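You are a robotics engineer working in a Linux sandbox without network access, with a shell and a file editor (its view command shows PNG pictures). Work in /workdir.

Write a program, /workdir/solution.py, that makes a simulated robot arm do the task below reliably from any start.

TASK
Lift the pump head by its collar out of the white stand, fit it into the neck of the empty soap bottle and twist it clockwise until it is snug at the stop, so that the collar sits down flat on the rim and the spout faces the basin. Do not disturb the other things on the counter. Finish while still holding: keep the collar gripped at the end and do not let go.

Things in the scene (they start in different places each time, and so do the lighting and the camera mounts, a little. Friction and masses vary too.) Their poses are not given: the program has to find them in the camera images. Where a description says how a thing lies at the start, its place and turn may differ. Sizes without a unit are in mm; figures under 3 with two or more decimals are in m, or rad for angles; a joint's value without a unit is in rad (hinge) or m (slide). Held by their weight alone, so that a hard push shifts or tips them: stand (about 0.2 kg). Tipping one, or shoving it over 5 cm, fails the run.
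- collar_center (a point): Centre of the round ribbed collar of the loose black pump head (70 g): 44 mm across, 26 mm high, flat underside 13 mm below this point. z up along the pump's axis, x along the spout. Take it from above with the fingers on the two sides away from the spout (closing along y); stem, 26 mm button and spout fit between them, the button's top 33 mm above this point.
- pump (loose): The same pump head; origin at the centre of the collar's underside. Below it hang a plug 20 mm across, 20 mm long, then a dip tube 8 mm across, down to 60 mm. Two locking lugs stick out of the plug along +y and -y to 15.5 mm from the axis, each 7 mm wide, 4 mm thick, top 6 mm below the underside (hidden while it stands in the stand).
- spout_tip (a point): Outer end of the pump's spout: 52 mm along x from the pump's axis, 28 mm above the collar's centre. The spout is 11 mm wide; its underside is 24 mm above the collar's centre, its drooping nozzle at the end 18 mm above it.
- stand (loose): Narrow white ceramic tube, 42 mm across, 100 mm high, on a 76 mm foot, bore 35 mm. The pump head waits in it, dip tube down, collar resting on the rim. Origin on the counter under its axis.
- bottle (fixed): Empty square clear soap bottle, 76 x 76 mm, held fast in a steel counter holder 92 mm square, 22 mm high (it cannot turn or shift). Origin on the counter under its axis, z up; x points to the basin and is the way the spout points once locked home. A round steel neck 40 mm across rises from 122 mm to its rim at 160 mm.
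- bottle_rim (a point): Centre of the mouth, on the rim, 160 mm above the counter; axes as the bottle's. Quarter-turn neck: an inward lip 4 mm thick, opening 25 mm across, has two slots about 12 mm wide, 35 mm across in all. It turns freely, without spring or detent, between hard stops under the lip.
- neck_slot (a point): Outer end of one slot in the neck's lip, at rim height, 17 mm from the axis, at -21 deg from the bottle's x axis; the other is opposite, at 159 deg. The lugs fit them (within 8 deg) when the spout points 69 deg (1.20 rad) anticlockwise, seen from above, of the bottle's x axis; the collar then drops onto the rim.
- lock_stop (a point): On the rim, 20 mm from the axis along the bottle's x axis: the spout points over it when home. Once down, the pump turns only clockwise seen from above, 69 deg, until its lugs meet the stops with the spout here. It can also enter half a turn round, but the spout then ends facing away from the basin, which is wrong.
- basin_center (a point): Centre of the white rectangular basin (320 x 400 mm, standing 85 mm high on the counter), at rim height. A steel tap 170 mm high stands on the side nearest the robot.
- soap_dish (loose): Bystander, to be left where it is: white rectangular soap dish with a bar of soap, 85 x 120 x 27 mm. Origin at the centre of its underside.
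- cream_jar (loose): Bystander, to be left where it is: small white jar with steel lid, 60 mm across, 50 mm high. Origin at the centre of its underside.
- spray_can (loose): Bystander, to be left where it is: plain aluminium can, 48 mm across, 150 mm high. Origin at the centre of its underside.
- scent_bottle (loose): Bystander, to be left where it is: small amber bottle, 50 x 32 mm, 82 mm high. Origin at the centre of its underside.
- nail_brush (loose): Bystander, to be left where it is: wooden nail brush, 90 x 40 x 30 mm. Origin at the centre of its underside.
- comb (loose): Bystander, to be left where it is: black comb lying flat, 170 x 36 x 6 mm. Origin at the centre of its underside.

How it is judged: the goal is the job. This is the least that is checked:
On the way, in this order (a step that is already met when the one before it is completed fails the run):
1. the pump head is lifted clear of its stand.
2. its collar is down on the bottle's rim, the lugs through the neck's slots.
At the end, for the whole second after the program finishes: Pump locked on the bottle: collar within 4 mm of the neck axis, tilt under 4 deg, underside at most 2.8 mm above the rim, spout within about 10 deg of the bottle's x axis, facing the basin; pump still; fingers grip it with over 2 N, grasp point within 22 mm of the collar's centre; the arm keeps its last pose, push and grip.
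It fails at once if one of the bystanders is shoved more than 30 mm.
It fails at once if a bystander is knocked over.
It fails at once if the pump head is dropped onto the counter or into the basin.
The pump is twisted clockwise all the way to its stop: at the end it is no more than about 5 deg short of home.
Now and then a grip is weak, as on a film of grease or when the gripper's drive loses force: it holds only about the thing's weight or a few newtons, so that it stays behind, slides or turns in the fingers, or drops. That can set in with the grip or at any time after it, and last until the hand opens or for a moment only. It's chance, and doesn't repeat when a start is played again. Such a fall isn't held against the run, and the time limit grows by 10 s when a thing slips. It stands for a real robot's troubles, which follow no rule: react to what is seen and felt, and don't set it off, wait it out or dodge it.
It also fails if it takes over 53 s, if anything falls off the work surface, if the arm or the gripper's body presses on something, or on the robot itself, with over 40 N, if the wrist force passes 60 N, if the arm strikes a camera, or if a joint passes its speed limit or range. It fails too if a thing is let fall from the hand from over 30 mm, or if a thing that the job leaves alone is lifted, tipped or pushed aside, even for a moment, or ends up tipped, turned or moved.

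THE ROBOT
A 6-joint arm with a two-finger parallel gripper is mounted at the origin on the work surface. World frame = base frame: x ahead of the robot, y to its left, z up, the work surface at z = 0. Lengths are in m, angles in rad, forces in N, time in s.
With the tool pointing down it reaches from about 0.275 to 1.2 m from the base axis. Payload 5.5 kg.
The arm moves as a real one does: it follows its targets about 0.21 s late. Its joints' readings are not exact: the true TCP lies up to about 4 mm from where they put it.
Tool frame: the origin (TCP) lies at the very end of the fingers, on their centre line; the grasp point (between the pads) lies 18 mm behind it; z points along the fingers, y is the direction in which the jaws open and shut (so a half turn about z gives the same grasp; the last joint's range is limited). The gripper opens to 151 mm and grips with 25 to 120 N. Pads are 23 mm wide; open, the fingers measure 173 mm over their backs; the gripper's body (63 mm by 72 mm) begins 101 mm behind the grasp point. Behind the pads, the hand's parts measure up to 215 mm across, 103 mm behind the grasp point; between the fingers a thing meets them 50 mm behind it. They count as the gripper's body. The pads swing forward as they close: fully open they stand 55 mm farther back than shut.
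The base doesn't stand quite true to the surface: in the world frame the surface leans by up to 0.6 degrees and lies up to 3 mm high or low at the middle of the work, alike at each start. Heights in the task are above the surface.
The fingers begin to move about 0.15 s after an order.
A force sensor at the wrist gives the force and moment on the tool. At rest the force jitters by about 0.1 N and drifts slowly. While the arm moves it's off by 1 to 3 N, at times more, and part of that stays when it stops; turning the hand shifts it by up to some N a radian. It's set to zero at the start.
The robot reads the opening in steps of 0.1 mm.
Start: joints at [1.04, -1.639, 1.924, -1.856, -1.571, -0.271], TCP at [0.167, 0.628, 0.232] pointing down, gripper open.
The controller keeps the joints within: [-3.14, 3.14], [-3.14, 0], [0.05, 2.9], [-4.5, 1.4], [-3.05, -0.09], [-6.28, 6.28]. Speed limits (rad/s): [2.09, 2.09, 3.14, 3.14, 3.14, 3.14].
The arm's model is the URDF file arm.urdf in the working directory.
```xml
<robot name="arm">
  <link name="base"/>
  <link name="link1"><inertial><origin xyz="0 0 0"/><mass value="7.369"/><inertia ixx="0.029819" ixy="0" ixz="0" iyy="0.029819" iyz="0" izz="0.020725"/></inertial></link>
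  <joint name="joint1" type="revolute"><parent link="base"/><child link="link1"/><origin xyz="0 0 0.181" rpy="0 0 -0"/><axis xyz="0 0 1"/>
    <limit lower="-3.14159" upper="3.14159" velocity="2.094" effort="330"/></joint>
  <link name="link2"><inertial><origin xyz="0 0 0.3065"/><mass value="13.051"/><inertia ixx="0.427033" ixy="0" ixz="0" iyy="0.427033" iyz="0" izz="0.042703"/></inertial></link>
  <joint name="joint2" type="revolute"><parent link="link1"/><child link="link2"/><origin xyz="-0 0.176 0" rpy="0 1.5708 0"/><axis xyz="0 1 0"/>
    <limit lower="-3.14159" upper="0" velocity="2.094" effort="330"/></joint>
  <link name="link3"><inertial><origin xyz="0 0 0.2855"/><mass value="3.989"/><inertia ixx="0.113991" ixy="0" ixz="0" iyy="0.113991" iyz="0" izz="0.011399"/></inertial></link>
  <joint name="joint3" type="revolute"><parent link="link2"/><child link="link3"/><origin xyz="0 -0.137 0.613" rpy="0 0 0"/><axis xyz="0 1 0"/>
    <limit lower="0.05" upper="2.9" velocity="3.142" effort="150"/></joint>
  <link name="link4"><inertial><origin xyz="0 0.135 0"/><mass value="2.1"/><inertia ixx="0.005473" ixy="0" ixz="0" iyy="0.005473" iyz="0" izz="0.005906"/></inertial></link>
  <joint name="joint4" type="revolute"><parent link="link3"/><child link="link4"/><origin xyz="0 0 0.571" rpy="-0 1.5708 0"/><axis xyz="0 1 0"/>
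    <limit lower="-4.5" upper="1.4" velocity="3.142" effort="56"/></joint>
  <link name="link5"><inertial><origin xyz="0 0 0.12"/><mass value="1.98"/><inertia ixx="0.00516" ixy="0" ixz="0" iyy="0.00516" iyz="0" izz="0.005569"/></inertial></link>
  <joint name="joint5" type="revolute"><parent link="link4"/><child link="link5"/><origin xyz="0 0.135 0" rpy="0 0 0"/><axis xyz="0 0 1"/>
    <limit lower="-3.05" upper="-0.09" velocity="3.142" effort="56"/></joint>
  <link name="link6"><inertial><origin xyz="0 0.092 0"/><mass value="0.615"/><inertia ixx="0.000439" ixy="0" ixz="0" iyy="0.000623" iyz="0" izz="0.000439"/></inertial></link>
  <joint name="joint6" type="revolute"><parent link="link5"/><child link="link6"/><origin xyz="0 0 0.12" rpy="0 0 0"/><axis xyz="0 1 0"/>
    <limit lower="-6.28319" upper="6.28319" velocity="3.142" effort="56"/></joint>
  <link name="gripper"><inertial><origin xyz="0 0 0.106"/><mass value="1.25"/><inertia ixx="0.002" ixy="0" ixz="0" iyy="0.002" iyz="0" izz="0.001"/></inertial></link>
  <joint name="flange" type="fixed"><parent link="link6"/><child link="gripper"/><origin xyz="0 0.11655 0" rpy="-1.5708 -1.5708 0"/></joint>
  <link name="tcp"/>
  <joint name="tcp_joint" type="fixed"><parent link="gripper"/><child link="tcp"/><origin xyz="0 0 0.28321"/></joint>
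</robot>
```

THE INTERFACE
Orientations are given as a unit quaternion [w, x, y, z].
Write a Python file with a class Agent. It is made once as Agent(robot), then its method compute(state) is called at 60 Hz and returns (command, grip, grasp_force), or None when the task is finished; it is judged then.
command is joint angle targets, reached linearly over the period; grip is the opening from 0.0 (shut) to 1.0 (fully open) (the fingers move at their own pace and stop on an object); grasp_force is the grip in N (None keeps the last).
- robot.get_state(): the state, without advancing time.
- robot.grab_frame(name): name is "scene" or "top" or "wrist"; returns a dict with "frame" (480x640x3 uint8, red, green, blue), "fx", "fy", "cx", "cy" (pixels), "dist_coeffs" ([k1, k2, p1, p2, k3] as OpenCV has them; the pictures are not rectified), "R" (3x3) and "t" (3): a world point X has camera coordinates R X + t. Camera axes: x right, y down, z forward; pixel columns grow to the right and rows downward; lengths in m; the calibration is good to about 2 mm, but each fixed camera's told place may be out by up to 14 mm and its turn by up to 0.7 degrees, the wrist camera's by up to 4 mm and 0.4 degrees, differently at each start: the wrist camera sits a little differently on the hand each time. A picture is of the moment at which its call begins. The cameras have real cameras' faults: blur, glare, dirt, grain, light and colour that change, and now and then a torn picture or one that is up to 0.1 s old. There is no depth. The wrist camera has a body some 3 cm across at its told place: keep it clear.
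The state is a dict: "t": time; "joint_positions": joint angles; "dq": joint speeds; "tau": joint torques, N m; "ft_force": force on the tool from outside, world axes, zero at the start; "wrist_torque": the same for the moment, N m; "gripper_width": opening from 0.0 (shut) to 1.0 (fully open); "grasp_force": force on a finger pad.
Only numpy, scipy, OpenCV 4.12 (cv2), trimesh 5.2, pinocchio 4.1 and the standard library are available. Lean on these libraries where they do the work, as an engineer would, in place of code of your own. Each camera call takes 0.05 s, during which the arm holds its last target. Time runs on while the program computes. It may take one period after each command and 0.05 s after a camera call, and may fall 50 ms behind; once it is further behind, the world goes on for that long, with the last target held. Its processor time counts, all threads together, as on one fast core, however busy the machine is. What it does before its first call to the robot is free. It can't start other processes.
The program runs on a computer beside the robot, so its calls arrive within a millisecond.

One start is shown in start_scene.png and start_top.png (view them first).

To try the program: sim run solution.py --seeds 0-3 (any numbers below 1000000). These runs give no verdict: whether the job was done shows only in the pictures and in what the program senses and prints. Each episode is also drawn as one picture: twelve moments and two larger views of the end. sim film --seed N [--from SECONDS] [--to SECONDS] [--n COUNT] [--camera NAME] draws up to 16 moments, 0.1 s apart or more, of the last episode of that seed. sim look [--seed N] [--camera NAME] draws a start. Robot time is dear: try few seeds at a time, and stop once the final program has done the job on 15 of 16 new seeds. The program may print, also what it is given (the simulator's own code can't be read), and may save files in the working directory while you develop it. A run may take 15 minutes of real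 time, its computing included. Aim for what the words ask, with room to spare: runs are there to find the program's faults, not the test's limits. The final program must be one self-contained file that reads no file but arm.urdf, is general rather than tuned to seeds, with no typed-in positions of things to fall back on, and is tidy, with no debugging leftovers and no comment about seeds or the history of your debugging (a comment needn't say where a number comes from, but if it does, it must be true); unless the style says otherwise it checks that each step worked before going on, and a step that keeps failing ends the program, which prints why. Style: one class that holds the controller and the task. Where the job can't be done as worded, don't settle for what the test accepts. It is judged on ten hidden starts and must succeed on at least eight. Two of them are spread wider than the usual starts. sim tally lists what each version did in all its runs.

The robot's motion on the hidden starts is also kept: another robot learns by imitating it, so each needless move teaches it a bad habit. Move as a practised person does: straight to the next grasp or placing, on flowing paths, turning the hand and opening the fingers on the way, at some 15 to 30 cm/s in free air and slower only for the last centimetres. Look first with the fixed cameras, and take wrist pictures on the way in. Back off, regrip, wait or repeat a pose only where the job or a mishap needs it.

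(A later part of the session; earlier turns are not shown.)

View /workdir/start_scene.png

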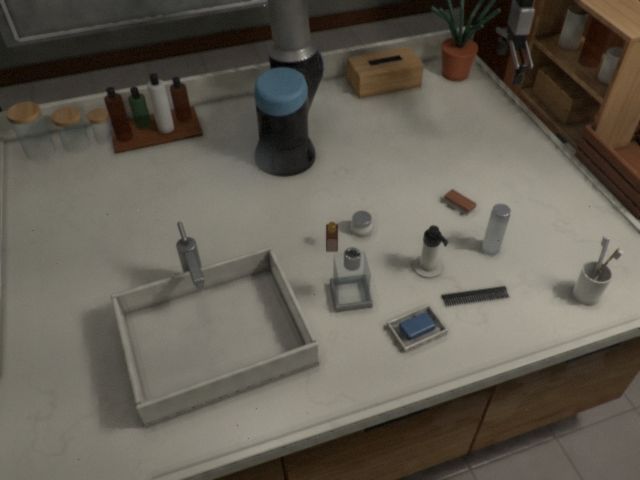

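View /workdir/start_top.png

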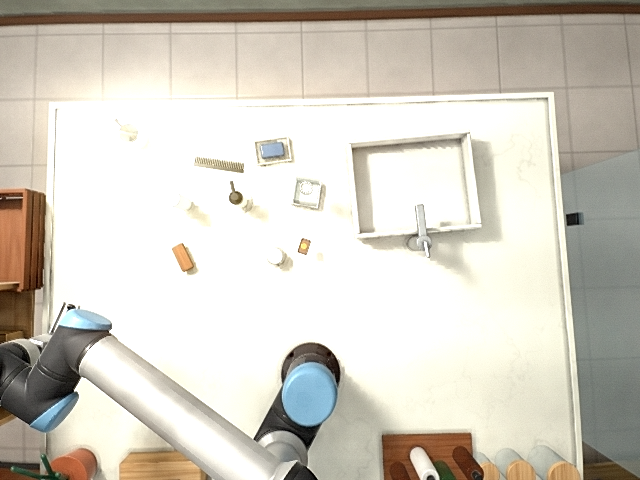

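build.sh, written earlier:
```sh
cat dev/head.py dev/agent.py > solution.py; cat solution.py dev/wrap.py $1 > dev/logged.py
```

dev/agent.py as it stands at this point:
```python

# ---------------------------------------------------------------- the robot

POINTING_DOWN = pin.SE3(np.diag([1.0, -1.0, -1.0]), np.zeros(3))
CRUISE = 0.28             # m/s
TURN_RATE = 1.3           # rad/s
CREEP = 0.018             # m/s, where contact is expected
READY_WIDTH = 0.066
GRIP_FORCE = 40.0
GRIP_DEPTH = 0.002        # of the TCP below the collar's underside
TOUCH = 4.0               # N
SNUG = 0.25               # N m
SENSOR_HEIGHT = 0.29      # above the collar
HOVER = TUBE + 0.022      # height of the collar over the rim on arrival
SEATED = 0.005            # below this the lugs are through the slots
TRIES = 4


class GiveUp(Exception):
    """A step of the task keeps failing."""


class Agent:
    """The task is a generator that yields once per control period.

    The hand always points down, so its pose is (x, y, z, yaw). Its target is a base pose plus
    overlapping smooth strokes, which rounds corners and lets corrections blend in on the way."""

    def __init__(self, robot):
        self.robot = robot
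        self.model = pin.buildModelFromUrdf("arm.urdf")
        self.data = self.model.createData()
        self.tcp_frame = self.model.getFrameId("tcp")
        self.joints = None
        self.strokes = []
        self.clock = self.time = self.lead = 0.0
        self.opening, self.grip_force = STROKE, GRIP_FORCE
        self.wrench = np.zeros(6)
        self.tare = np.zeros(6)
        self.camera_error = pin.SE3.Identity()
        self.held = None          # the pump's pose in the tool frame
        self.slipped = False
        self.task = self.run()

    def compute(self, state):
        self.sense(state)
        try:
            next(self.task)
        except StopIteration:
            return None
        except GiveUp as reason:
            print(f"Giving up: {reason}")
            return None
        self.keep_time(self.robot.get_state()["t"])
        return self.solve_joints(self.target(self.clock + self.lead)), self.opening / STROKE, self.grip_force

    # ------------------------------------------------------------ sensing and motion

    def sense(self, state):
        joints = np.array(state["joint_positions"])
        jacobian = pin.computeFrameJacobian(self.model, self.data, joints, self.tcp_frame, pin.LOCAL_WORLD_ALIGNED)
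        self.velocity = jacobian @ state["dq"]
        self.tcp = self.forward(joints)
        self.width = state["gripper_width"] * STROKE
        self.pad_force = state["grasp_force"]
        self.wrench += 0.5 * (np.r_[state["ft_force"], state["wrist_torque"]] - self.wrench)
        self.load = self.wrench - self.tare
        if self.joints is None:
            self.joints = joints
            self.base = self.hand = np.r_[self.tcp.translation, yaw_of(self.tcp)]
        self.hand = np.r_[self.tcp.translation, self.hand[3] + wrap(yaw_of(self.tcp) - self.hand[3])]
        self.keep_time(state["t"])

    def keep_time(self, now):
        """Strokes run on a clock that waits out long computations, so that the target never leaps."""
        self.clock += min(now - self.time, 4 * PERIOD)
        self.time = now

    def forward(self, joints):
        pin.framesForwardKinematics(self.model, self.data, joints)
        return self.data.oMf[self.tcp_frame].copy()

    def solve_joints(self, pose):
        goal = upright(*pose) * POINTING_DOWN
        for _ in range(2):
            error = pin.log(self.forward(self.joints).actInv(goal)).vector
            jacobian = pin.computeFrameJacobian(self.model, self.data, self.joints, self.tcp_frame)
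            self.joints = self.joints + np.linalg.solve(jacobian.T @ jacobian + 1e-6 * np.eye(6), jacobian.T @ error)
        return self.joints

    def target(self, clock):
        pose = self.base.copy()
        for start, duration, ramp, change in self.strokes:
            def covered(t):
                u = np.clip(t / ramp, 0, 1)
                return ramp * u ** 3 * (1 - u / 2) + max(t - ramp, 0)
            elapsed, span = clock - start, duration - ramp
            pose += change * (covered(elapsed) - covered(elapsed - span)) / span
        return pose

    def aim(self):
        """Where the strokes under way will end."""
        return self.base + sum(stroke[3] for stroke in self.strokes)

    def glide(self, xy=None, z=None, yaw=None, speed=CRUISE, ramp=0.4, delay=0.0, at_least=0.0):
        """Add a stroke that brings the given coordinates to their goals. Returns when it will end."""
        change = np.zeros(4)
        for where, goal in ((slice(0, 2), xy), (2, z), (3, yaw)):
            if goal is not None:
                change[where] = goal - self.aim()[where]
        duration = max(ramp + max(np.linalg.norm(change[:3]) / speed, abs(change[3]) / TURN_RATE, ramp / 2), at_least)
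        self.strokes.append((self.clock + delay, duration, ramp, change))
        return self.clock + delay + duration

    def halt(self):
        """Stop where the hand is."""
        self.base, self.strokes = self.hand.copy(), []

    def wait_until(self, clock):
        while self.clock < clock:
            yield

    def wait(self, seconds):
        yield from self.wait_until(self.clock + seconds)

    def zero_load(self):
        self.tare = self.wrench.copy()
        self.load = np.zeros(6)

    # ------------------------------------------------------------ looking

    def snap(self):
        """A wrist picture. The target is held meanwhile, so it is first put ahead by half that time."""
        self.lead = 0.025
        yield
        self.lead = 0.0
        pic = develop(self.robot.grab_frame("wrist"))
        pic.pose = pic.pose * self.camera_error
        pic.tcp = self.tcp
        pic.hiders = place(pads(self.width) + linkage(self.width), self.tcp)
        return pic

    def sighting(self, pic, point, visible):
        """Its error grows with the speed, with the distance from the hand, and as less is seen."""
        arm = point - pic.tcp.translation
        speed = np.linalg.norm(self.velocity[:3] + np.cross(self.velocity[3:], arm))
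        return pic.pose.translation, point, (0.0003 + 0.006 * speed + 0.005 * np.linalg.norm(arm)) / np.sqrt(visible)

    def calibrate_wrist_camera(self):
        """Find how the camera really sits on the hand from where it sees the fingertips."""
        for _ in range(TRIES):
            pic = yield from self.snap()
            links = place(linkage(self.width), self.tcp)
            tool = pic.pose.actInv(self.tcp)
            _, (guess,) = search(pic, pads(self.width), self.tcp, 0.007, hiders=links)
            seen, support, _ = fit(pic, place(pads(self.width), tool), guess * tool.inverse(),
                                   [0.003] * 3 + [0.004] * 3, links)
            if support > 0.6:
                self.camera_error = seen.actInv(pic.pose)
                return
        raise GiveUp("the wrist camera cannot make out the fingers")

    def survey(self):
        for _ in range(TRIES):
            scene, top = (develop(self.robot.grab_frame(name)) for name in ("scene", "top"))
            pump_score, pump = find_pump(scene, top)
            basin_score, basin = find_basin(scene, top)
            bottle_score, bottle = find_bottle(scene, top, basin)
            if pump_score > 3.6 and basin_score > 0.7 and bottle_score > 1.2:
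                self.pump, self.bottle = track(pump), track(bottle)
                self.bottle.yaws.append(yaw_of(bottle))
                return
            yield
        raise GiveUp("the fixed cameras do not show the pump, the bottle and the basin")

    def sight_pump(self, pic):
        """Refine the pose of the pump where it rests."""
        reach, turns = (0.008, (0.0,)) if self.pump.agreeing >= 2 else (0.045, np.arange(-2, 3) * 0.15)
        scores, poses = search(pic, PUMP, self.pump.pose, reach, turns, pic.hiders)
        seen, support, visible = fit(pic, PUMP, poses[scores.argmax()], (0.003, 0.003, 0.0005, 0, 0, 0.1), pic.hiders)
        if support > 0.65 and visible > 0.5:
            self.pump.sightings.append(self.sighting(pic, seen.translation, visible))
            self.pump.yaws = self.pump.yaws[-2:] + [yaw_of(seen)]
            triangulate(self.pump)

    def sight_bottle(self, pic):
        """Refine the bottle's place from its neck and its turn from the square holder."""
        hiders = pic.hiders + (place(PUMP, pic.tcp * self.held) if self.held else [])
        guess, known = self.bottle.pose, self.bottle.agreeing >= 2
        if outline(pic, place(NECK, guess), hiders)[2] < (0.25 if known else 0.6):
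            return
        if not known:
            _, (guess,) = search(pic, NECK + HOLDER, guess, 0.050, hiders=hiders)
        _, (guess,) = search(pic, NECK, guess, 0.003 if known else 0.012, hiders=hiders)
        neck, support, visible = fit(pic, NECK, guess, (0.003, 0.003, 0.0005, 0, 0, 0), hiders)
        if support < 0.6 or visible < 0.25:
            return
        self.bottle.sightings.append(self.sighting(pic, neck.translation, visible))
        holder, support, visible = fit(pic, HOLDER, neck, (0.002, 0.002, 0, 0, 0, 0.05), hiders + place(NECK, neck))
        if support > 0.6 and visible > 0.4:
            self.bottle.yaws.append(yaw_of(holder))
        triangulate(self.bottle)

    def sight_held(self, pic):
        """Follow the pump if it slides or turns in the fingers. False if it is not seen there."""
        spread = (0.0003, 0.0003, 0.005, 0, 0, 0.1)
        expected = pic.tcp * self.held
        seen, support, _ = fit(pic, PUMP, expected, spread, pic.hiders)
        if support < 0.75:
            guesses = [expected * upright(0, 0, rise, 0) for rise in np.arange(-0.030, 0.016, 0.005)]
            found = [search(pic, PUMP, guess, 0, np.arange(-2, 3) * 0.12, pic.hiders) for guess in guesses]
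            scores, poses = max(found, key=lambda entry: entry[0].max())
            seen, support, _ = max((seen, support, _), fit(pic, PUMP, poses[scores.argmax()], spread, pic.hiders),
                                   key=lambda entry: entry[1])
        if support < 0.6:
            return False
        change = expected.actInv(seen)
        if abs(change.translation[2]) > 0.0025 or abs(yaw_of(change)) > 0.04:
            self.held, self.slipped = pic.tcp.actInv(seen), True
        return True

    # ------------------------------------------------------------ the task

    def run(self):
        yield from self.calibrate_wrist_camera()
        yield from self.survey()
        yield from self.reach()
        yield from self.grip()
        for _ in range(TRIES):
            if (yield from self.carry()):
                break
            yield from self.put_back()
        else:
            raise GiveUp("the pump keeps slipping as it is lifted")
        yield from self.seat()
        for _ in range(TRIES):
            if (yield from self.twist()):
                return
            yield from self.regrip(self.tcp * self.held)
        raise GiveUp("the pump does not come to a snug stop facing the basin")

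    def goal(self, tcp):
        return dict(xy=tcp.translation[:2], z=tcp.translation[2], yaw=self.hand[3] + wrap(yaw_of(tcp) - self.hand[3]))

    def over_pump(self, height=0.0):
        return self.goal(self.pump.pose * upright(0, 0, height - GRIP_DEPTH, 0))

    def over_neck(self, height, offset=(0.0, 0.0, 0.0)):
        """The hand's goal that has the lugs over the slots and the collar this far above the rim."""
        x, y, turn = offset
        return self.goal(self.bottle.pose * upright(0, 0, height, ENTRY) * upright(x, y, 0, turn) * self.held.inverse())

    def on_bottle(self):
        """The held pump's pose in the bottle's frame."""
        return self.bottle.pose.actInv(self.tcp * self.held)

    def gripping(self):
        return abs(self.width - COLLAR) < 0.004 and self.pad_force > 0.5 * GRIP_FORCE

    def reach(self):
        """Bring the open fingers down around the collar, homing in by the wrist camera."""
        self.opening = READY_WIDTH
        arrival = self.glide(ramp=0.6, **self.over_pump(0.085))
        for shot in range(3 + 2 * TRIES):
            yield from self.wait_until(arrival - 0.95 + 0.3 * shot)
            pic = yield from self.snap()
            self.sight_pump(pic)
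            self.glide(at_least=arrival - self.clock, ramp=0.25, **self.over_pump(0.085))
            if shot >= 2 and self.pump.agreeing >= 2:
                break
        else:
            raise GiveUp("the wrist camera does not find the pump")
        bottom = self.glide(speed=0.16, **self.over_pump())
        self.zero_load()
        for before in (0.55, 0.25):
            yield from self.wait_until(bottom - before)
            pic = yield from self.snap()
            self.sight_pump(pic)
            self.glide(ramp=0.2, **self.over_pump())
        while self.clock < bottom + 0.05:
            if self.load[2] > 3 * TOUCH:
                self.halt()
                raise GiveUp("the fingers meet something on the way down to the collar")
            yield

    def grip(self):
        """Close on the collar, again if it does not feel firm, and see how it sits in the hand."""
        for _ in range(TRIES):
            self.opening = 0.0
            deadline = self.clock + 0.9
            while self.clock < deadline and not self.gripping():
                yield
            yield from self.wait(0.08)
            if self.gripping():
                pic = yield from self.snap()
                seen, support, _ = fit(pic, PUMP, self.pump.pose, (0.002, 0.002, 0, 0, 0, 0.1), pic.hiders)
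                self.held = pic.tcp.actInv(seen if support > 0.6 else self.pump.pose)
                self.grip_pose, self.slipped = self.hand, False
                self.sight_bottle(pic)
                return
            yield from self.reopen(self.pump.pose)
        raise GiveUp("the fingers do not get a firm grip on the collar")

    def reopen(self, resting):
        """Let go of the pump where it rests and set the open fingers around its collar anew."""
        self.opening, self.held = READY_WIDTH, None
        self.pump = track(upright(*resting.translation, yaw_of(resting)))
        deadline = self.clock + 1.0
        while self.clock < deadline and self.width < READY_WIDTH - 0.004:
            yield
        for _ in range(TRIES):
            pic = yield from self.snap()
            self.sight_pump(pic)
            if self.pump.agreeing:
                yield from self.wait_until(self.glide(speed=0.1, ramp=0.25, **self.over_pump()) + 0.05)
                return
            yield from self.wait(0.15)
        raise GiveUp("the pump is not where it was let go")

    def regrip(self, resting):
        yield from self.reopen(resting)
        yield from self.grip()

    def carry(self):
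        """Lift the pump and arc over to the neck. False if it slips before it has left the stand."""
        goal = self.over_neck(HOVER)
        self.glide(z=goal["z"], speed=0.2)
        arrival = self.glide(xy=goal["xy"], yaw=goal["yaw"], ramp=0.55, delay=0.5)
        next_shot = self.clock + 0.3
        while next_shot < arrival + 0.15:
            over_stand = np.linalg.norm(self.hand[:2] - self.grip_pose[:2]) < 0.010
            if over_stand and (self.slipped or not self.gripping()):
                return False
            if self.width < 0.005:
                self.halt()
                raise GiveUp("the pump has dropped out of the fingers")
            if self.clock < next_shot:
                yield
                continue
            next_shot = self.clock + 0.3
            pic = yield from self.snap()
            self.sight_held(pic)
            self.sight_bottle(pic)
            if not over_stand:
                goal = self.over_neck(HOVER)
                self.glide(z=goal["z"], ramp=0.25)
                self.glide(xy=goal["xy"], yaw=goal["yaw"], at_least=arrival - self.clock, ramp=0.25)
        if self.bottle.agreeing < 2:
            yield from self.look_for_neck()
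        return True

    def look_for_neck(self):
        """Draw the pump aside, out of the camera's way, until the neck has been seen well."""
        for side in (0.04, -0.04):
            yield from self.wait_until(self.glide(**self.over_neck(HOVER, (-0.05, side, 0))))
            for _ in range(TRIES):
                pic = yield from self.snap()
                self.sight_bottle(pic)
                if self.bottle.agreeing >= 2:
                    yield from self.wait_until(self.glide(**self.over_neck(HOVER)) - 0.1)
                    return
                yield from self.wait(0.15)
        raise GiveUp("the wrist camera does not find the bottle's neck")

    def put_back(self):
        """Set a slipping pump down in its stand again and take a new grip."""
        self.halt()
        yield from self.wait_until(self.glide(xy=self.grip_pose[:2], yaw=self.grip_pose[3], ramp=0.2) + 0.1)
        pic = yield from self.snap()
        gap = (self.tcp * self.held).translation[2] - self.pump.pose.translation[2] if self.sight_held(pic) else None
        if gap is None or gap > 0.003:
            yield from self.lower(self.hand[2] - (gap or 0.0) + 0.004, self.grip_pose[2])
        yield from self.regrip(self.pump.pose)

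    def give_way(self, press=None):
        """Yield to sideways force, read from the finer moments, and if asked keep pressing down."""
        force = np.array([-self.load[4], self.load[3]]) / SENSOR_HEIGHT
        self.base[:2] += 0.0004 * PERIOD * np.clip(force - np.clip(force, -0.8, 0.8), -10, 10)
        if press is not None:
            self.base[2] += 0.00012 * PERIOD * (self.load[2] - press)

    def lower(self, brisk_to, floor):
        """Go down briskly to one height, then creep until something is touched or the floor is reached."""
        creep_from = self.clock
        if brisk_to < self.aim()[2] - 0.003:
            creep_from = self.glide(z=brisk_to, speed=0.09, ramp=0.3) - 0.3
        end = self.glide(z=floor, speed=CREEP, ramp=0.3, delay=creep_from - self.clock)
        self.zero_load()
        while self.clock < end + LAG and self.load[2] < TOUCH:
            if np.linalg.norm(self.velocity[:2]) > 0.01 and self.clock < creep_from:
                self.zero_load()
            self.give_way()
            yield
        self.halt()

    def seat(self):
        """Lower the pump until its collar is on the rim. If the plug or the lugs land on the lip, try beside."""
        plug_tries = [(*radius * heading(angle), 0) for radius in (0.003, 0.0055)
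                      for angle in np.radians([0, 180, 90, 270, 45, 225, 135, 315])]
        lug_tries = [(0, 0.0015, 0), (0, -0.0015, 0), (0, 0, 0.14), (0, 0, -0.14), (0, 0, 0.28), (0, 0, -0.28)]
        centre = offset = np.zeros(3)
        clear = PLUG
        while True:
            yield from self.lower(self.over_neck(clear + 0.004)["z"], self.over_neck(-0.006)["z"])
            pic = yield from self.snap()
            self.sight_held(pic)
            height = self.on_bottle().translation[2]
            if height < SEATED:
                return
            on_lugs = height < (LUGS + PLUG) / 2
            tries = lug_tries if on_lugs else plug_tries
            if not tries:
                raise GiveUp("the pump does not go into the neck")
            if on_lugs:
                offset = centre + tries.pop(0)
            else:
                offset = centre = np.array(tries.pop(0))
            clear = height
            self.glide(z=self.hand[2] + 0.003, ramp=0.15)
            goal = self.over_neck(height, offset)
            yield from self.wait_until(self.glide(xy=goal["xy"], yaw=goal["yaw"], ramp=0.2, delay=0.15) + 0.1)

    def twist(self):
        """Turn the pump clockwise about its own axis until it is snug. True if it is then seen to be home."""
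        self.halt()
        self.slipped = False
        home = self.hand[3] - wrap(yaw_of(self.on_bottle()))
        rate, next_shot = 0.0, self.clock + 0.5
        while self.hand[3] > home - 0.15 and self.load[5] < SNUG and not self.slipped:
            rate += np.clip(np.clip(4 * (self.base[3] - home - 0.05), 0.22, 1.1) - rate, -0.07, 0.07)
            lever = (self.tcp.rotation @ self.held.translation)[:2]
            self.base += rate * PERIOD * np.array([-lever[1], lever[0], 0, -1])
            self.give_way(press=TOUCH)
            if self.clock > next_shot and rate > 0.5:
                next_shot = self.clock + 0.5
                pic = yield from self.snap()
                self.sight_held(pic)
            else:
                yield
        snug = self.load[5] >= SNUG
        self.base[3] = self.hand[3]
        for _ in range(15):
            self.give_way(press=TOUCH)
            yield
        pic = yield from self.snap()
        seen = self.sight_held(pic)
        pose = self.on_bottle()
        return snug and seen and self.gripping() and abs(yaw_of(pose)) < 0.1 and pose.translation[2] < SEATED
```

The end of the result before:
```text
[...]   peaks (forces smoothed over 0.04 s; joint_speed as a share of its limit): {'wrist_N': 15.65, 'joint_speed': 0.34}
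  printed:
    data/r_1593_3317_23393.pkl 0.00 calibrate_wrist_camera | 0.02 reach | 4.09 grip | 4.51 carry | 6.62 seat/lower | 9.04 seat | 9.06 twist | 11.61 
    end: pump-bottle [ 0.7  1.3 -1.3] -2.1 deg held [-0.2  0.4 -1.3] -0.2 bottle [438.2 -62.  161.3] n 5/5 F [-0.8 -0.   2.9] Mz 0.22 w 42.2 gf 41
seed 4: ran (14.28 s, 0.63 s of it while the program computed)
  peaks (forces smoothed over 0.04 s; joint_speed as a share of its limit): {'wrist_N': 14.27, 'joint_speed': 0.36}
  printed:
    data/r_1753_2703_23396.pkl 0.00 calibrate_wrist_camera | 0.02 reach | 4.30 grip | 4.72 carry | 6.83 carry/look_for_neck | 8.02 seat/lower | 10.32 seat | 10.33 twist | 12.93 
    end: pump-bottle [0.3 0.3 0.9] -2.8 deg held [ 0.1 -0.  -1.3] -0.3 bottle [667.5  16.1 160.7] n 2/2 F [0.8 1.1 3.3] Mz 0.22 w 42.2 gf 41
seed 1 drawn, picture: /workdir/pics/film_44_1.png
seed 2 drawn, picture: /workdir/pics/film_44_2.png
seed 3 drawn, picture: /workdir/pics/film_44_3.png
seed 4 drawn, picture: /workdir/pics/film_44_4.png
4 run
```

```bash
cd /workdir; python3 dev/show.py data/r_1753*.pkl p 6; python3 dev/show.py data/r_1593*.pkl t 0.5 7.2 4 | cut -c1-12,13-50,100-200 | awk '{print $1,$NF}' | tr '\n' ' '; python3 dev/show.py data/r_1593*.pkl t 8.9 12 5
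```

View /workdir/pics/z.png

```text
0 0.02 
3 2.72 | PUMP [ 641.   168.6  100.1] 50.2 g0.80 v1.00 
4 3.02 | PUMP [ 640.2  169.4  100.1] 50.1 g0.78 v1.00 
5 3.32 | PUMP [ 645.8  163.7  100.2] 49.3 g0.92 v1.00 
6 3.72 | PUMP [ 638.2  170.1   98.7] 49.4 g0.93 v1.00 
7 4.02 | PUMP [ 638.7  171.1  101.8] 49.5 g0.88 v1.00 
8 4.72 | PUMP [ 639.6  170.9  102.2] 49.7 g0.99 v0.62 tool [ 0.1 -0.  -1.3] -0.3
9 5.03 | PUMP [ 638.9  170.9  104.5] 49.8 g0.96 v0.62 tool [ 0.1 -0.  -1. ] -0.3
10 5.33 | PUMP [ 639.2  170.9  142.5] 49.7 g0.95 v0.62 tool [-0.  0. -1.] -0.3
11 5.63 | PUMP [ 640.   165.9  200.4] 47.1 g0.96 v0.62 tool [ 0.   0.  -1.1] -0.2
12 5.93 | PUMP [ 642.3  137.2  236.6] 32.4 g0.96 v0.62 tool [ 0.   0.  -0.8] -0.4
13 6.23 | PUMP [ 645.3   95.3  241. ] 10.8 g0.94 v0.62 tool [-0.   0.1 -0.7] -0.4| NECK [ 666.7   14.7  160. ] -100.1 g0.76 v1.00 | HOLD [ 672.5   20.4  160. ] -102.3 g0.87 v0.72 
14 6.53 | PUMP [ 649.8   52.6  241.4] -11.5 g0.95 v0.62 tool [ 0.1 -0.  -0.8] -0.3| NECK [ 672.1    6.5  160. ] -101.2 g0.39 v0.92 
15 6.83 | PUMP [ 661.2   22.1  241.5] -28.1 g0.94 v0.62 tool [-0.   0.  -0.9] -0.3
16 7.48 | NECK [ 667.7   16.6  159.9] -101.2 g0.76 v0.88 | HOLD [ 672.7   22.1  159.9] -102.8 g0.83 v0.73 
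17 10.33 | PUMP [ 667.6   16.   161. ] -33.4 g0.91 v0.62 tool [ 0.   0.1 -0.9] -0.4
18 10.87 | PUMP [ 667.6   16.   161.2] -44.3 g0.95 v0.62 tool [ 0.   0.1 -0.8] -0.4
19 11.38 | PUMP [ 667.6   16.1  161. ] -73.1 g0.93 v0.62 tool [-0.1  0.  -0.6] -0.2
20 12.93 | PUMP [ 667.8   16.5  161.2] -104.8 g0.93 v0.62 tool [-0.1 -0.  -0.9] -0.6
0.93 v1 0.99 v3 1.06 v8 1.12 v25 1.19 v51 1.26 v85 1.32 v125 1.39 v166 1.46 v202 1.52 v234 1.59 v253 1.66 v266 1.73 v273 1.79 v275 1.86 v277 1.93 v278 1.99 v279 2.06 v280 2.12 v280 2.19 v279 2.26 v279 2.33 v279 2.39 v280 2.46 v279 2.58 v292 2.64 v273 2.71 v278 2.77 v276 2.89 v274 2.96 v266 3.02 v265 3.09 v253 3.21 v201 3.27 v168 3.34 v130 3.41 v98 3.48 v85 3.59 v119 3.66 v129 3.73 v144 3.79 v149 3.91 v131 3.98 v107 4.04 v82 4.11 v52 4.17 v28 4.24 v16 4.31 v8 4.38 v4 4.44 v1 4.51 v2 4.62 v2 4.69 v3 4.76 v18 4.83 v49 4.94 v109 5.01 v148 5.08 v172 5.19 v201 5.26 v190 5.33 v201 5.39 v210 5.51 v222 5.58 v226 5.64 v244 5.71 v257 5.83 v259 5.89 v273 5.96 v277 6.03 v277 6.14 v267 6.21 v275 6.28 v273 6.39 v257 6.46 v217 6.53 v182 6.59 v140 6.71 v69 6.78 v41 6.84 v25 6.91 v26 6.97 v44 7.04 v61 7.11 v74 7.17 v82 8.91 seat/lower [438.5 -61.8 161.  -30.2] [ 0.  -0.  -3.9  0. ] F [-0.1 -0.5 -1.2] M [-0.6  0.7 -0.2] w42.2 g41 v19
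8.99 seat/lower [438.5 -61.8 159.5 -30.2] [ 0.  -0.  -3.8  0. ] F [ 0.6 -0.6 -0.9] M [ 0.6 -0.5 -0.2] w42.2 g41 v17
9.12 twist [439.3 -62.2 158.5 -30.2] [-0.6  0.3  0.  -0.2] F [-2.5  1.  15.2] M [ 78.1  96.6   0.7] w42.3 g43 v2
9.21 twist [439.2 -62.2 158.6 -30.3] [-0.6  0.3 -0.  -1.8] F [ 0.8 -0.7  6.3] M [ -2.5 -39.2  -0.8] w42.3 g42 v2
9.29 twist [439.1 -62.1 158.7 -30.7] [-0.4  0.2 -0.1 -4.8] F [-0.3 -1.1  3.9] M [-15.3  -6.7   0.9] w42.2 g41 v3
9.38 twist [438.9 -62.  158.7 -32. ] [-0.2  0.1 -0.1 -8.3] F [-1.7 -0.5  2.7] M [-5.6 21.3  1.1] w42.2 g41 v3
9.46 twist [438.8 -62.  158.7 -34.7] [ -0.1   0.   -0.1 -10.9] F [-1.  -0.9  2.4] M [  0.6  25.2   1.4] w42.2 g41 v1
9.54 twist [438.8 -61.9 158.7 -38.5] [ -0.1  -0.   -0.1 -12.4] F [-0.3 -0.9  2.6] M [  2.   23.6   1. ] w42.2 g41 v1
9.68 twist [438.8 -62.  158.7 -45.8] [ -0.   -0.   -0.1 -10.3] F [-1.2 -1.4  2.4] M [  2.8  24.    0.2] w42.2 g41 v1
9.76 twist [438.8 -62.  158.8 -49.8] [ -0.1  -0.   -0.2 -11.6] F [-0.6 -0.2  2.6] M [  1.5  23.5   1.1] w42.2 g41 v1
9.84 twist [438.8 -62.  158.7 -54. ] [ -0.   -0.   -0.1 -12.6] F [-0.9 -1.   1.9] M [  3.4  23.8   1.7] w42.2 g41 v0
9.93 twist [438.8 -62.1 158.7 -58.7] [ -0.1  -0.   -0.2 -13.2] F [ 0.2 -0.8  2.7] M [  4.1  24.8   1.2] w42.2 g41 v1
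10.01 twist [438.8 -62.1 158.7 -63.6] [ -0.1  -0.   -0.2 -13.5] F [-0.9 -0.5  1.2] M [  4.3  25.2   1.1] w42.2 g41 v1
10.09 twist [438.8 -62.2 158.7 -68.7] [ -0.1  -0.   -0.2 -13.6] F [-0.5  0.1  1.4] M [  4.4  25.6   0.9] w42.2 g41 v1
10.22 twist [438.8 -62.2 158.7 -76.5] [-0.1  0.  -0.2 -9.8] F [-0.6 -1.   2.5] M [  4.9  27.4   0.9] w42.2 g41 v1
10.31 twist [438.9 -62.3 158.7 -80.4] [-0.1  0.  -0.2 -8.8] F [-2.1 -1.3  2.7] M [  4.6  28.6   1.9] w42.2 g41 v1
10.39 twist [438.9 -62.3 158.7 -83.9] [-0.1  0.  -0.2 -7.3] F [-0.9  0.7  1.8] M [  5.6  28.6   1.7] w42.2 g41 v2
10.47 twist [438.9 -62.3 158.7 -86.9] [-0.2  0.1 -0.2 -5.7] F [-1.6 -0.5  2.1] M [  5.5  29.8   1. ] w42.2 g41 v1
10.56 twist [438.9 -62.3 158.7 -89.4] [-0.1  0.1 -0.2 -4.4] F [-1.   0.3  2.8] M [  6.4  30.7   1.8] w42.2 g41 v1
10.64 twist [438.9 -62.4 158.7 -91.2] [-0.2  0.1 -0.2 -3.6] F [-1.4 -0.6  2.1] M [  6.   29.3   1.7] w42.2 g41 v1
10.72 twist [438.9 -62.3 158.7 -92.7] [-0.2  0.  -0.2 -3.1] F [ 0.2  0.5  1.7] M [ 43.4   9.4   2.9] w42.2 g41 v2
10.81 twist [438.9 -62.2 158.7 -93.9] [-0.2  0.  -0.2 -2.9] F [-0.2  2.1  2.3] M [89.5 -9.2  4.7] w42.2 g41 v1
10.89 twist [438.9 -62.1 158.7 -95.1] [-0.2 -0.  -0.2 -2.8] F [ 0.4  2.7  2.2] M [131.9 -31.4   6.2] w42.2 g41 v1
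10.97 twist [438.9 -62.  158.7 -96.2] [-0.2 -0.  -0.2 -2.8] F [ 1.5  3.9  2.5] M [174.5 -56.5   7.8] w42.2 g41 v2
11.06 twist [439.  -61.9 158.6 -97.2] [-0.2  0.  -0.2 -2.8] F [ 1.5  5.1  3.1] M [211.7 -79.7   9.9] w42.2 g41 v2
11.14 twist [439.  -61.7 158.6 -98.3] [-0.2  0.1 -0.2 -2.8] F [ 2.4  5.3  2.1] M [234.9 -97.5  11.4] w42.2 g41 v3
11.22 twist [439.1 -61.5 158.6 -99.4] [-0.2  0.2 -0.2 -2.8] F [ 2.5  5.7  2.9] M [ 242.1 -116.5   12. ] w42.2 g41 v2
11.31 twist [ 439.2  -61.4  158.7 -100.4] [-0.1  0.2 -0.2 -2.8] F [ 2.3  4.7  1.6] M [201.8 -96.6  24. ] w42.2 g41 v3
11.39 twist [ 439.2  -61.2  158.6 -101.4] [-0.1  0.3 -0.2  0.6] F [ 1.5  2.9  2.1] M [141.9 -67.5  40.3] w42.2 g41 v2
11.47 twist [ 439.2  -61.2  158.7 -101.6] [-0.1  0.3 -0.3  0.7] F [-0.   1.4  2.4] M [ 79.  -22.3  27.2] w42.2 g41 v1
11.56 twist [ 439.3  -61.1  158.7 -101.3] [-0.1  0.3 -0.3  0.4] F [-0.7  0.3  2.9] M [ 35.8   8.8  22.8] w42.2 g41 v1
```

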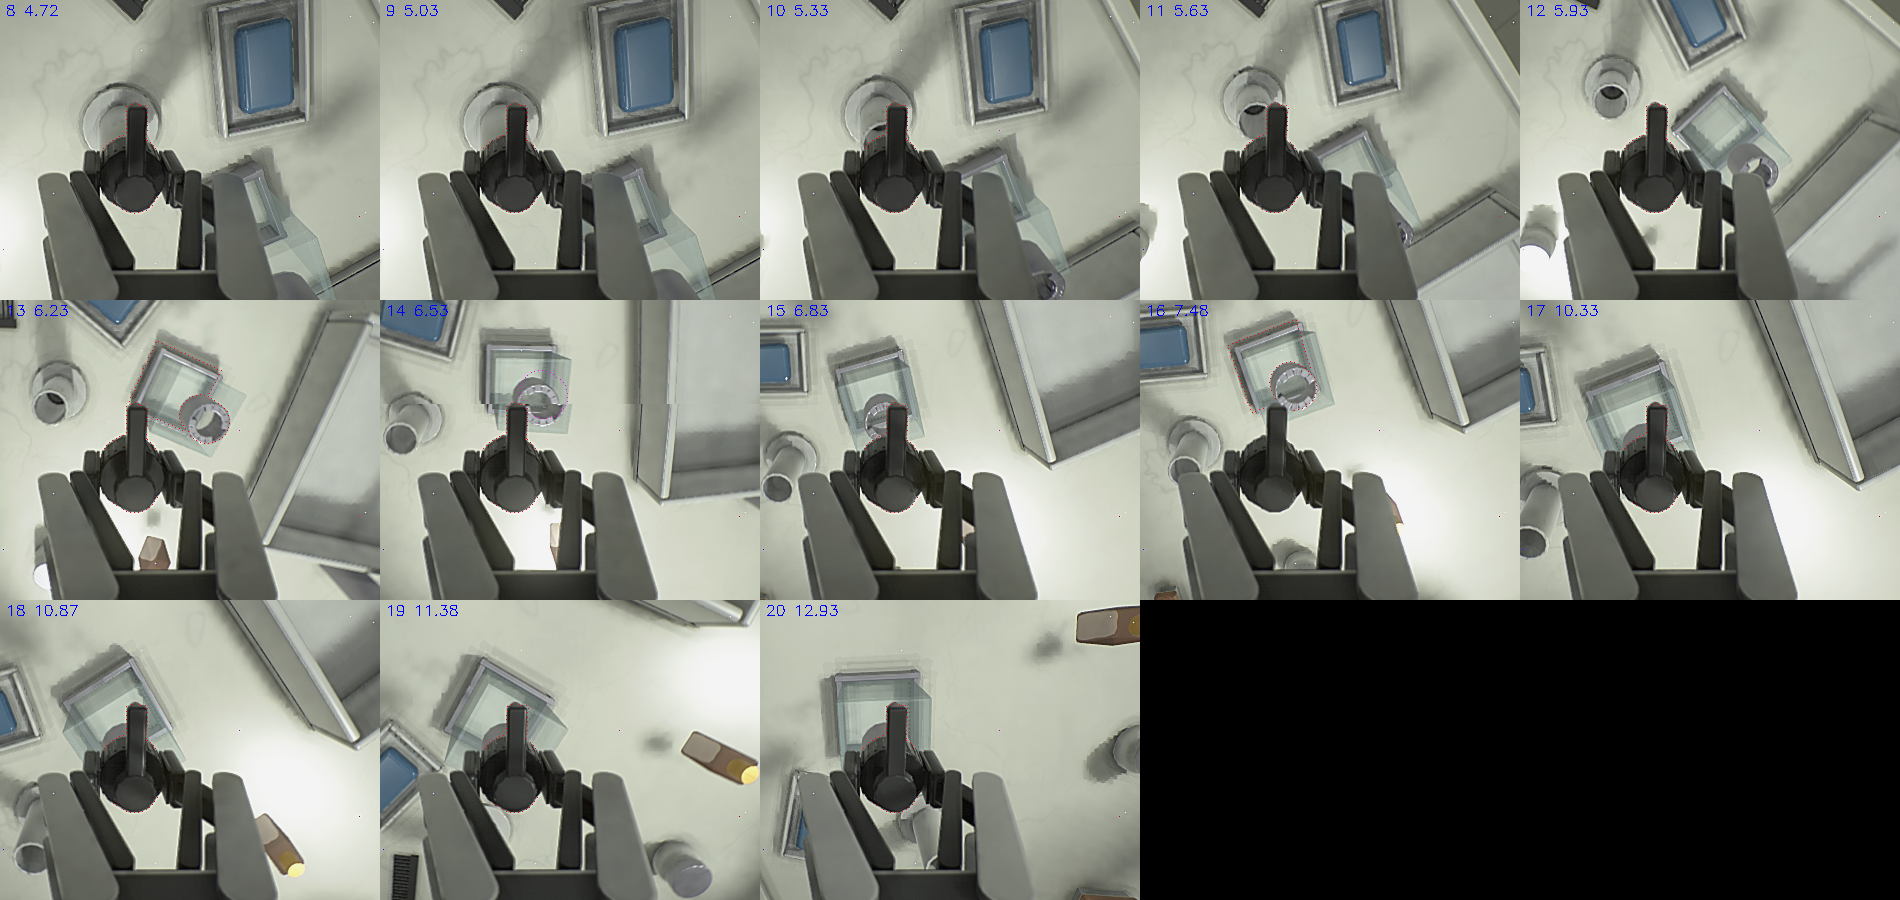

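```bash
cd /workdir; python3 - <<'E'
s=open('dev/agent.py').read()
def rep(a,b):
    global s
    assert s.count(a)==1,a
    s=s.replace(a,b)
rep('''        if outline(pic, place(NECK, guess), hiders)[2] < (0.25 if known else 0.6):
            return
        if not known:
''','''        visible = outline(pic, place(NECK, guess), hiders)[2]
        if visible < (0.25 if self.bottle.agreeing else 0.5):
            return
        if not known and visible >= 0.5:
''')
a=s.index('        next_shot = self.clock + 0.3\n        while next');b=s.index('        if self.bottle.agreeing < 2:\n            yield from self.look')
s=s[:a]+'''        next_shot, height = self.clock + 0.3, HOVER
        while next_shot < arrival + 0.15:
            over_stand = np.linalg.norm(self.hand[:2] - self.grip_pose[:2]) < 0.010
            if over_stand and (self.slipped or not self.gripping()):
                return False
            if self.width < 0.005:
                self.halt()
                raise GiveUp("the pump has dropped out of the fingers")
            if self.clock < next_shot:
                yield
                continue
            next_shot = self.clock + 0.17
            pic = yield from self.snap()
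            self.sight_held(pic)
            self.sight_bottle(pic)
            if self.bottle.agreeing >= 2 and self.clock > arrival - 0.35:
                height = TUBE - 0.005
            if not over_stand:
                goal = self.over_neck(height)
                self.glide(z=goal["z"], speed=0.09, ramp=0.3)
                self.glide(xy=goal["xy"], yaw=goal["yaw"], at_least=arrival - self.clock, ramp=0.25)
'''+s[b:]
open('dev/agent.py','w').write(s)
E
sh dev/build.sh; cat > dev/run.sh <<'E'
sim run dev/logged.py --seeds $1 | grep -v -e 'printed:' -e drawn | sed -e 's/(forces smoothed.*limit)//' -e 's/0.00 calibrate_wrist_camera | //' | cut -c1-420
E
sh dev/run.sh 4-11
```

```text
seed 4: ran (12.87 s, 0.72 s of it while the program computed)
  peaks : {'wrist_N': 14.57, 'joint_speed': 0.36}
    data/r_1753_2703_23486.pkl 0.02 reach | 4.38 grip | 4.80 carry | 6.95 seat/lower | 8.93 seat | 8.95 twist | 11.52 
    end: pump-bottle [-0.  -0.3  1.3] -2.4 deg held [ 0.3 -0.1 -1.3] -0.2 bottle [667.5  16.2 161.6] n 5/5 F [ 0.7 -0.6  2.8] Mz 0.21 w 42.2 gf 41
seed 5: ran (12.09 s, 0.79 s of it while the program computed)
  peaks : {'wrist_N': 18.02, 'joint_speed': 0.34}
    data/r_1594_3162_23485.pkl 0.02 reach | 3.69 grip | 4.11 carry | 6.26 seat/lower | 8.19 seat | 8.21 twist | 10.74 
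    end: pump-bottle [ 0.1 -0.3  2.4] -1.9 deg held [ 0.2 -0.3 -1.3] -0.2 bottle [460.7  65.8 162.1] n 6/7 F [ 0.7 -1.9  1.8] Mz 0.17 w 42.1 gf 41
seed 6: ran (13.2 s, 0.73 s of it while the program computed)
  peaks : {'wrist_N': 16.0, 'joint_speed': 0.34}
    data/r_1842_3083_23489.pkl 0.02 reach | 4.60 grip | 5.02 carry | 7.17 seat/lower | 9.28 seat | 9.30 twist | 11.85 
    end: pump-bottle [ 0.4  0.2 -1.1] -2.1 deg held [-0.8  0.  -1.3] -0.4 bottle [ 556.2 -116.1  160.5] n 5/5 F [ 0.6 -0.1  2.3] Mz 0.24 w 42.3 gf 41
seed 7: ran (12.23 s, 0.7 s of it while the program computed)
  peaks : {'wrist_N': 16.53, 'joint_speed': 0.34}
    data/r_1832_2981_23486.pkl 0.02 reach | 3.68 grip | 4.10 carry | 6.25 seat/lower | 8.33 seat | 8.35 twist | 10.88 
    end: pump-bottle [ 0.5  1.  -0.6] -1.9 deg held [-0.1  0.3 -1.3] -0.4 bottle [482.7 -30.3 161. ] n 7/7 F [-0.  -0.2  3.2] Mz 0.21 w 42.2 gf 41
seed 8: ran (12.41 s, 0.71 s of it while the program computed)
  peaks : {'wrist_N': 17.03, 'joint_speed': 0.34}
    data/r_1495_3064_23526.pkl 0.02 reach | 3.96 grip | 4.38 carry | 6.53 seat/lower | 8.56 seat | 8.57 twist | 11.06 
    end: pump-bottle [0.4 0.5 0.4] -1.3 deg held [-0.1  0.4 -1.3] -0.4 bottle [584.3  -8.4 160.8] n 5/5 F [1.3 2.4 2.4] Mz 0.20 w 42.2 gf 41
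seed 9: ran (12.16 s, 0.66 s of it while the program computed)
  peaks : {'wrist_N': 17.44, 'joint_speed': 0.34}
    data/r_1940_2989_23527.pkl 0.02 reach | 3.83 grip | 4.24 carry | 6.21 seat/lower | 8.26 seat | 8.28 twist | 10.81 
    end: pump-bottle [ 0.1  1.3 -0.1] -1.9 deg held [-0.4  0.  -1.3] -0.2 bottle [553.8  10.2 160.8] n 8/8 F [-1.2 -0.1  2.4] Mz 0.24 w 42.3 gf 41
seed 10: ran (12.45 s, 0.62 s of it while the program computed)
  peaks : {'wrist_N': 16.53, 'joint_speed': 0.34}
    data/r_2089_3352_23526.pkl 0.02 reach | 3.55 grip | 3.97 carry | 6.48 seat/lower | 8.55 seat | 8.57 twist | 11.10 
    end: pump-bottle [ 0.3  0.6 -0.1] -1.9 deg held [-0.3  0.  -1.3] -0.2 bottle [709.8  21.2 161.3] n 7/7 F [0.3 1.  2.9] Mz 0.22 w 42.3 gf 41
seed 11: ran (12.57 s, 0.63 s of it while the program computed)
  peaks : {'wrist_N': 14.97, 'joint_speed': 0.34}
    data/r_1420_3001_23528.pkl 0.02 reach | 4.13 grip | 4.55 carry | 6.52 seat/lower | 8.67 seat | 8.68 twist | 11.22 
    end: pump-bottle [ 1.   1.  -1.8] -1.9 deg held [-0.6  0.3 -1.3] -0.2 bottle [454.4  93.  160.8] n 3/3 F [-0.5  0.5  5.1] Mz 0.24 w 42.3 gf 41
8 run
```

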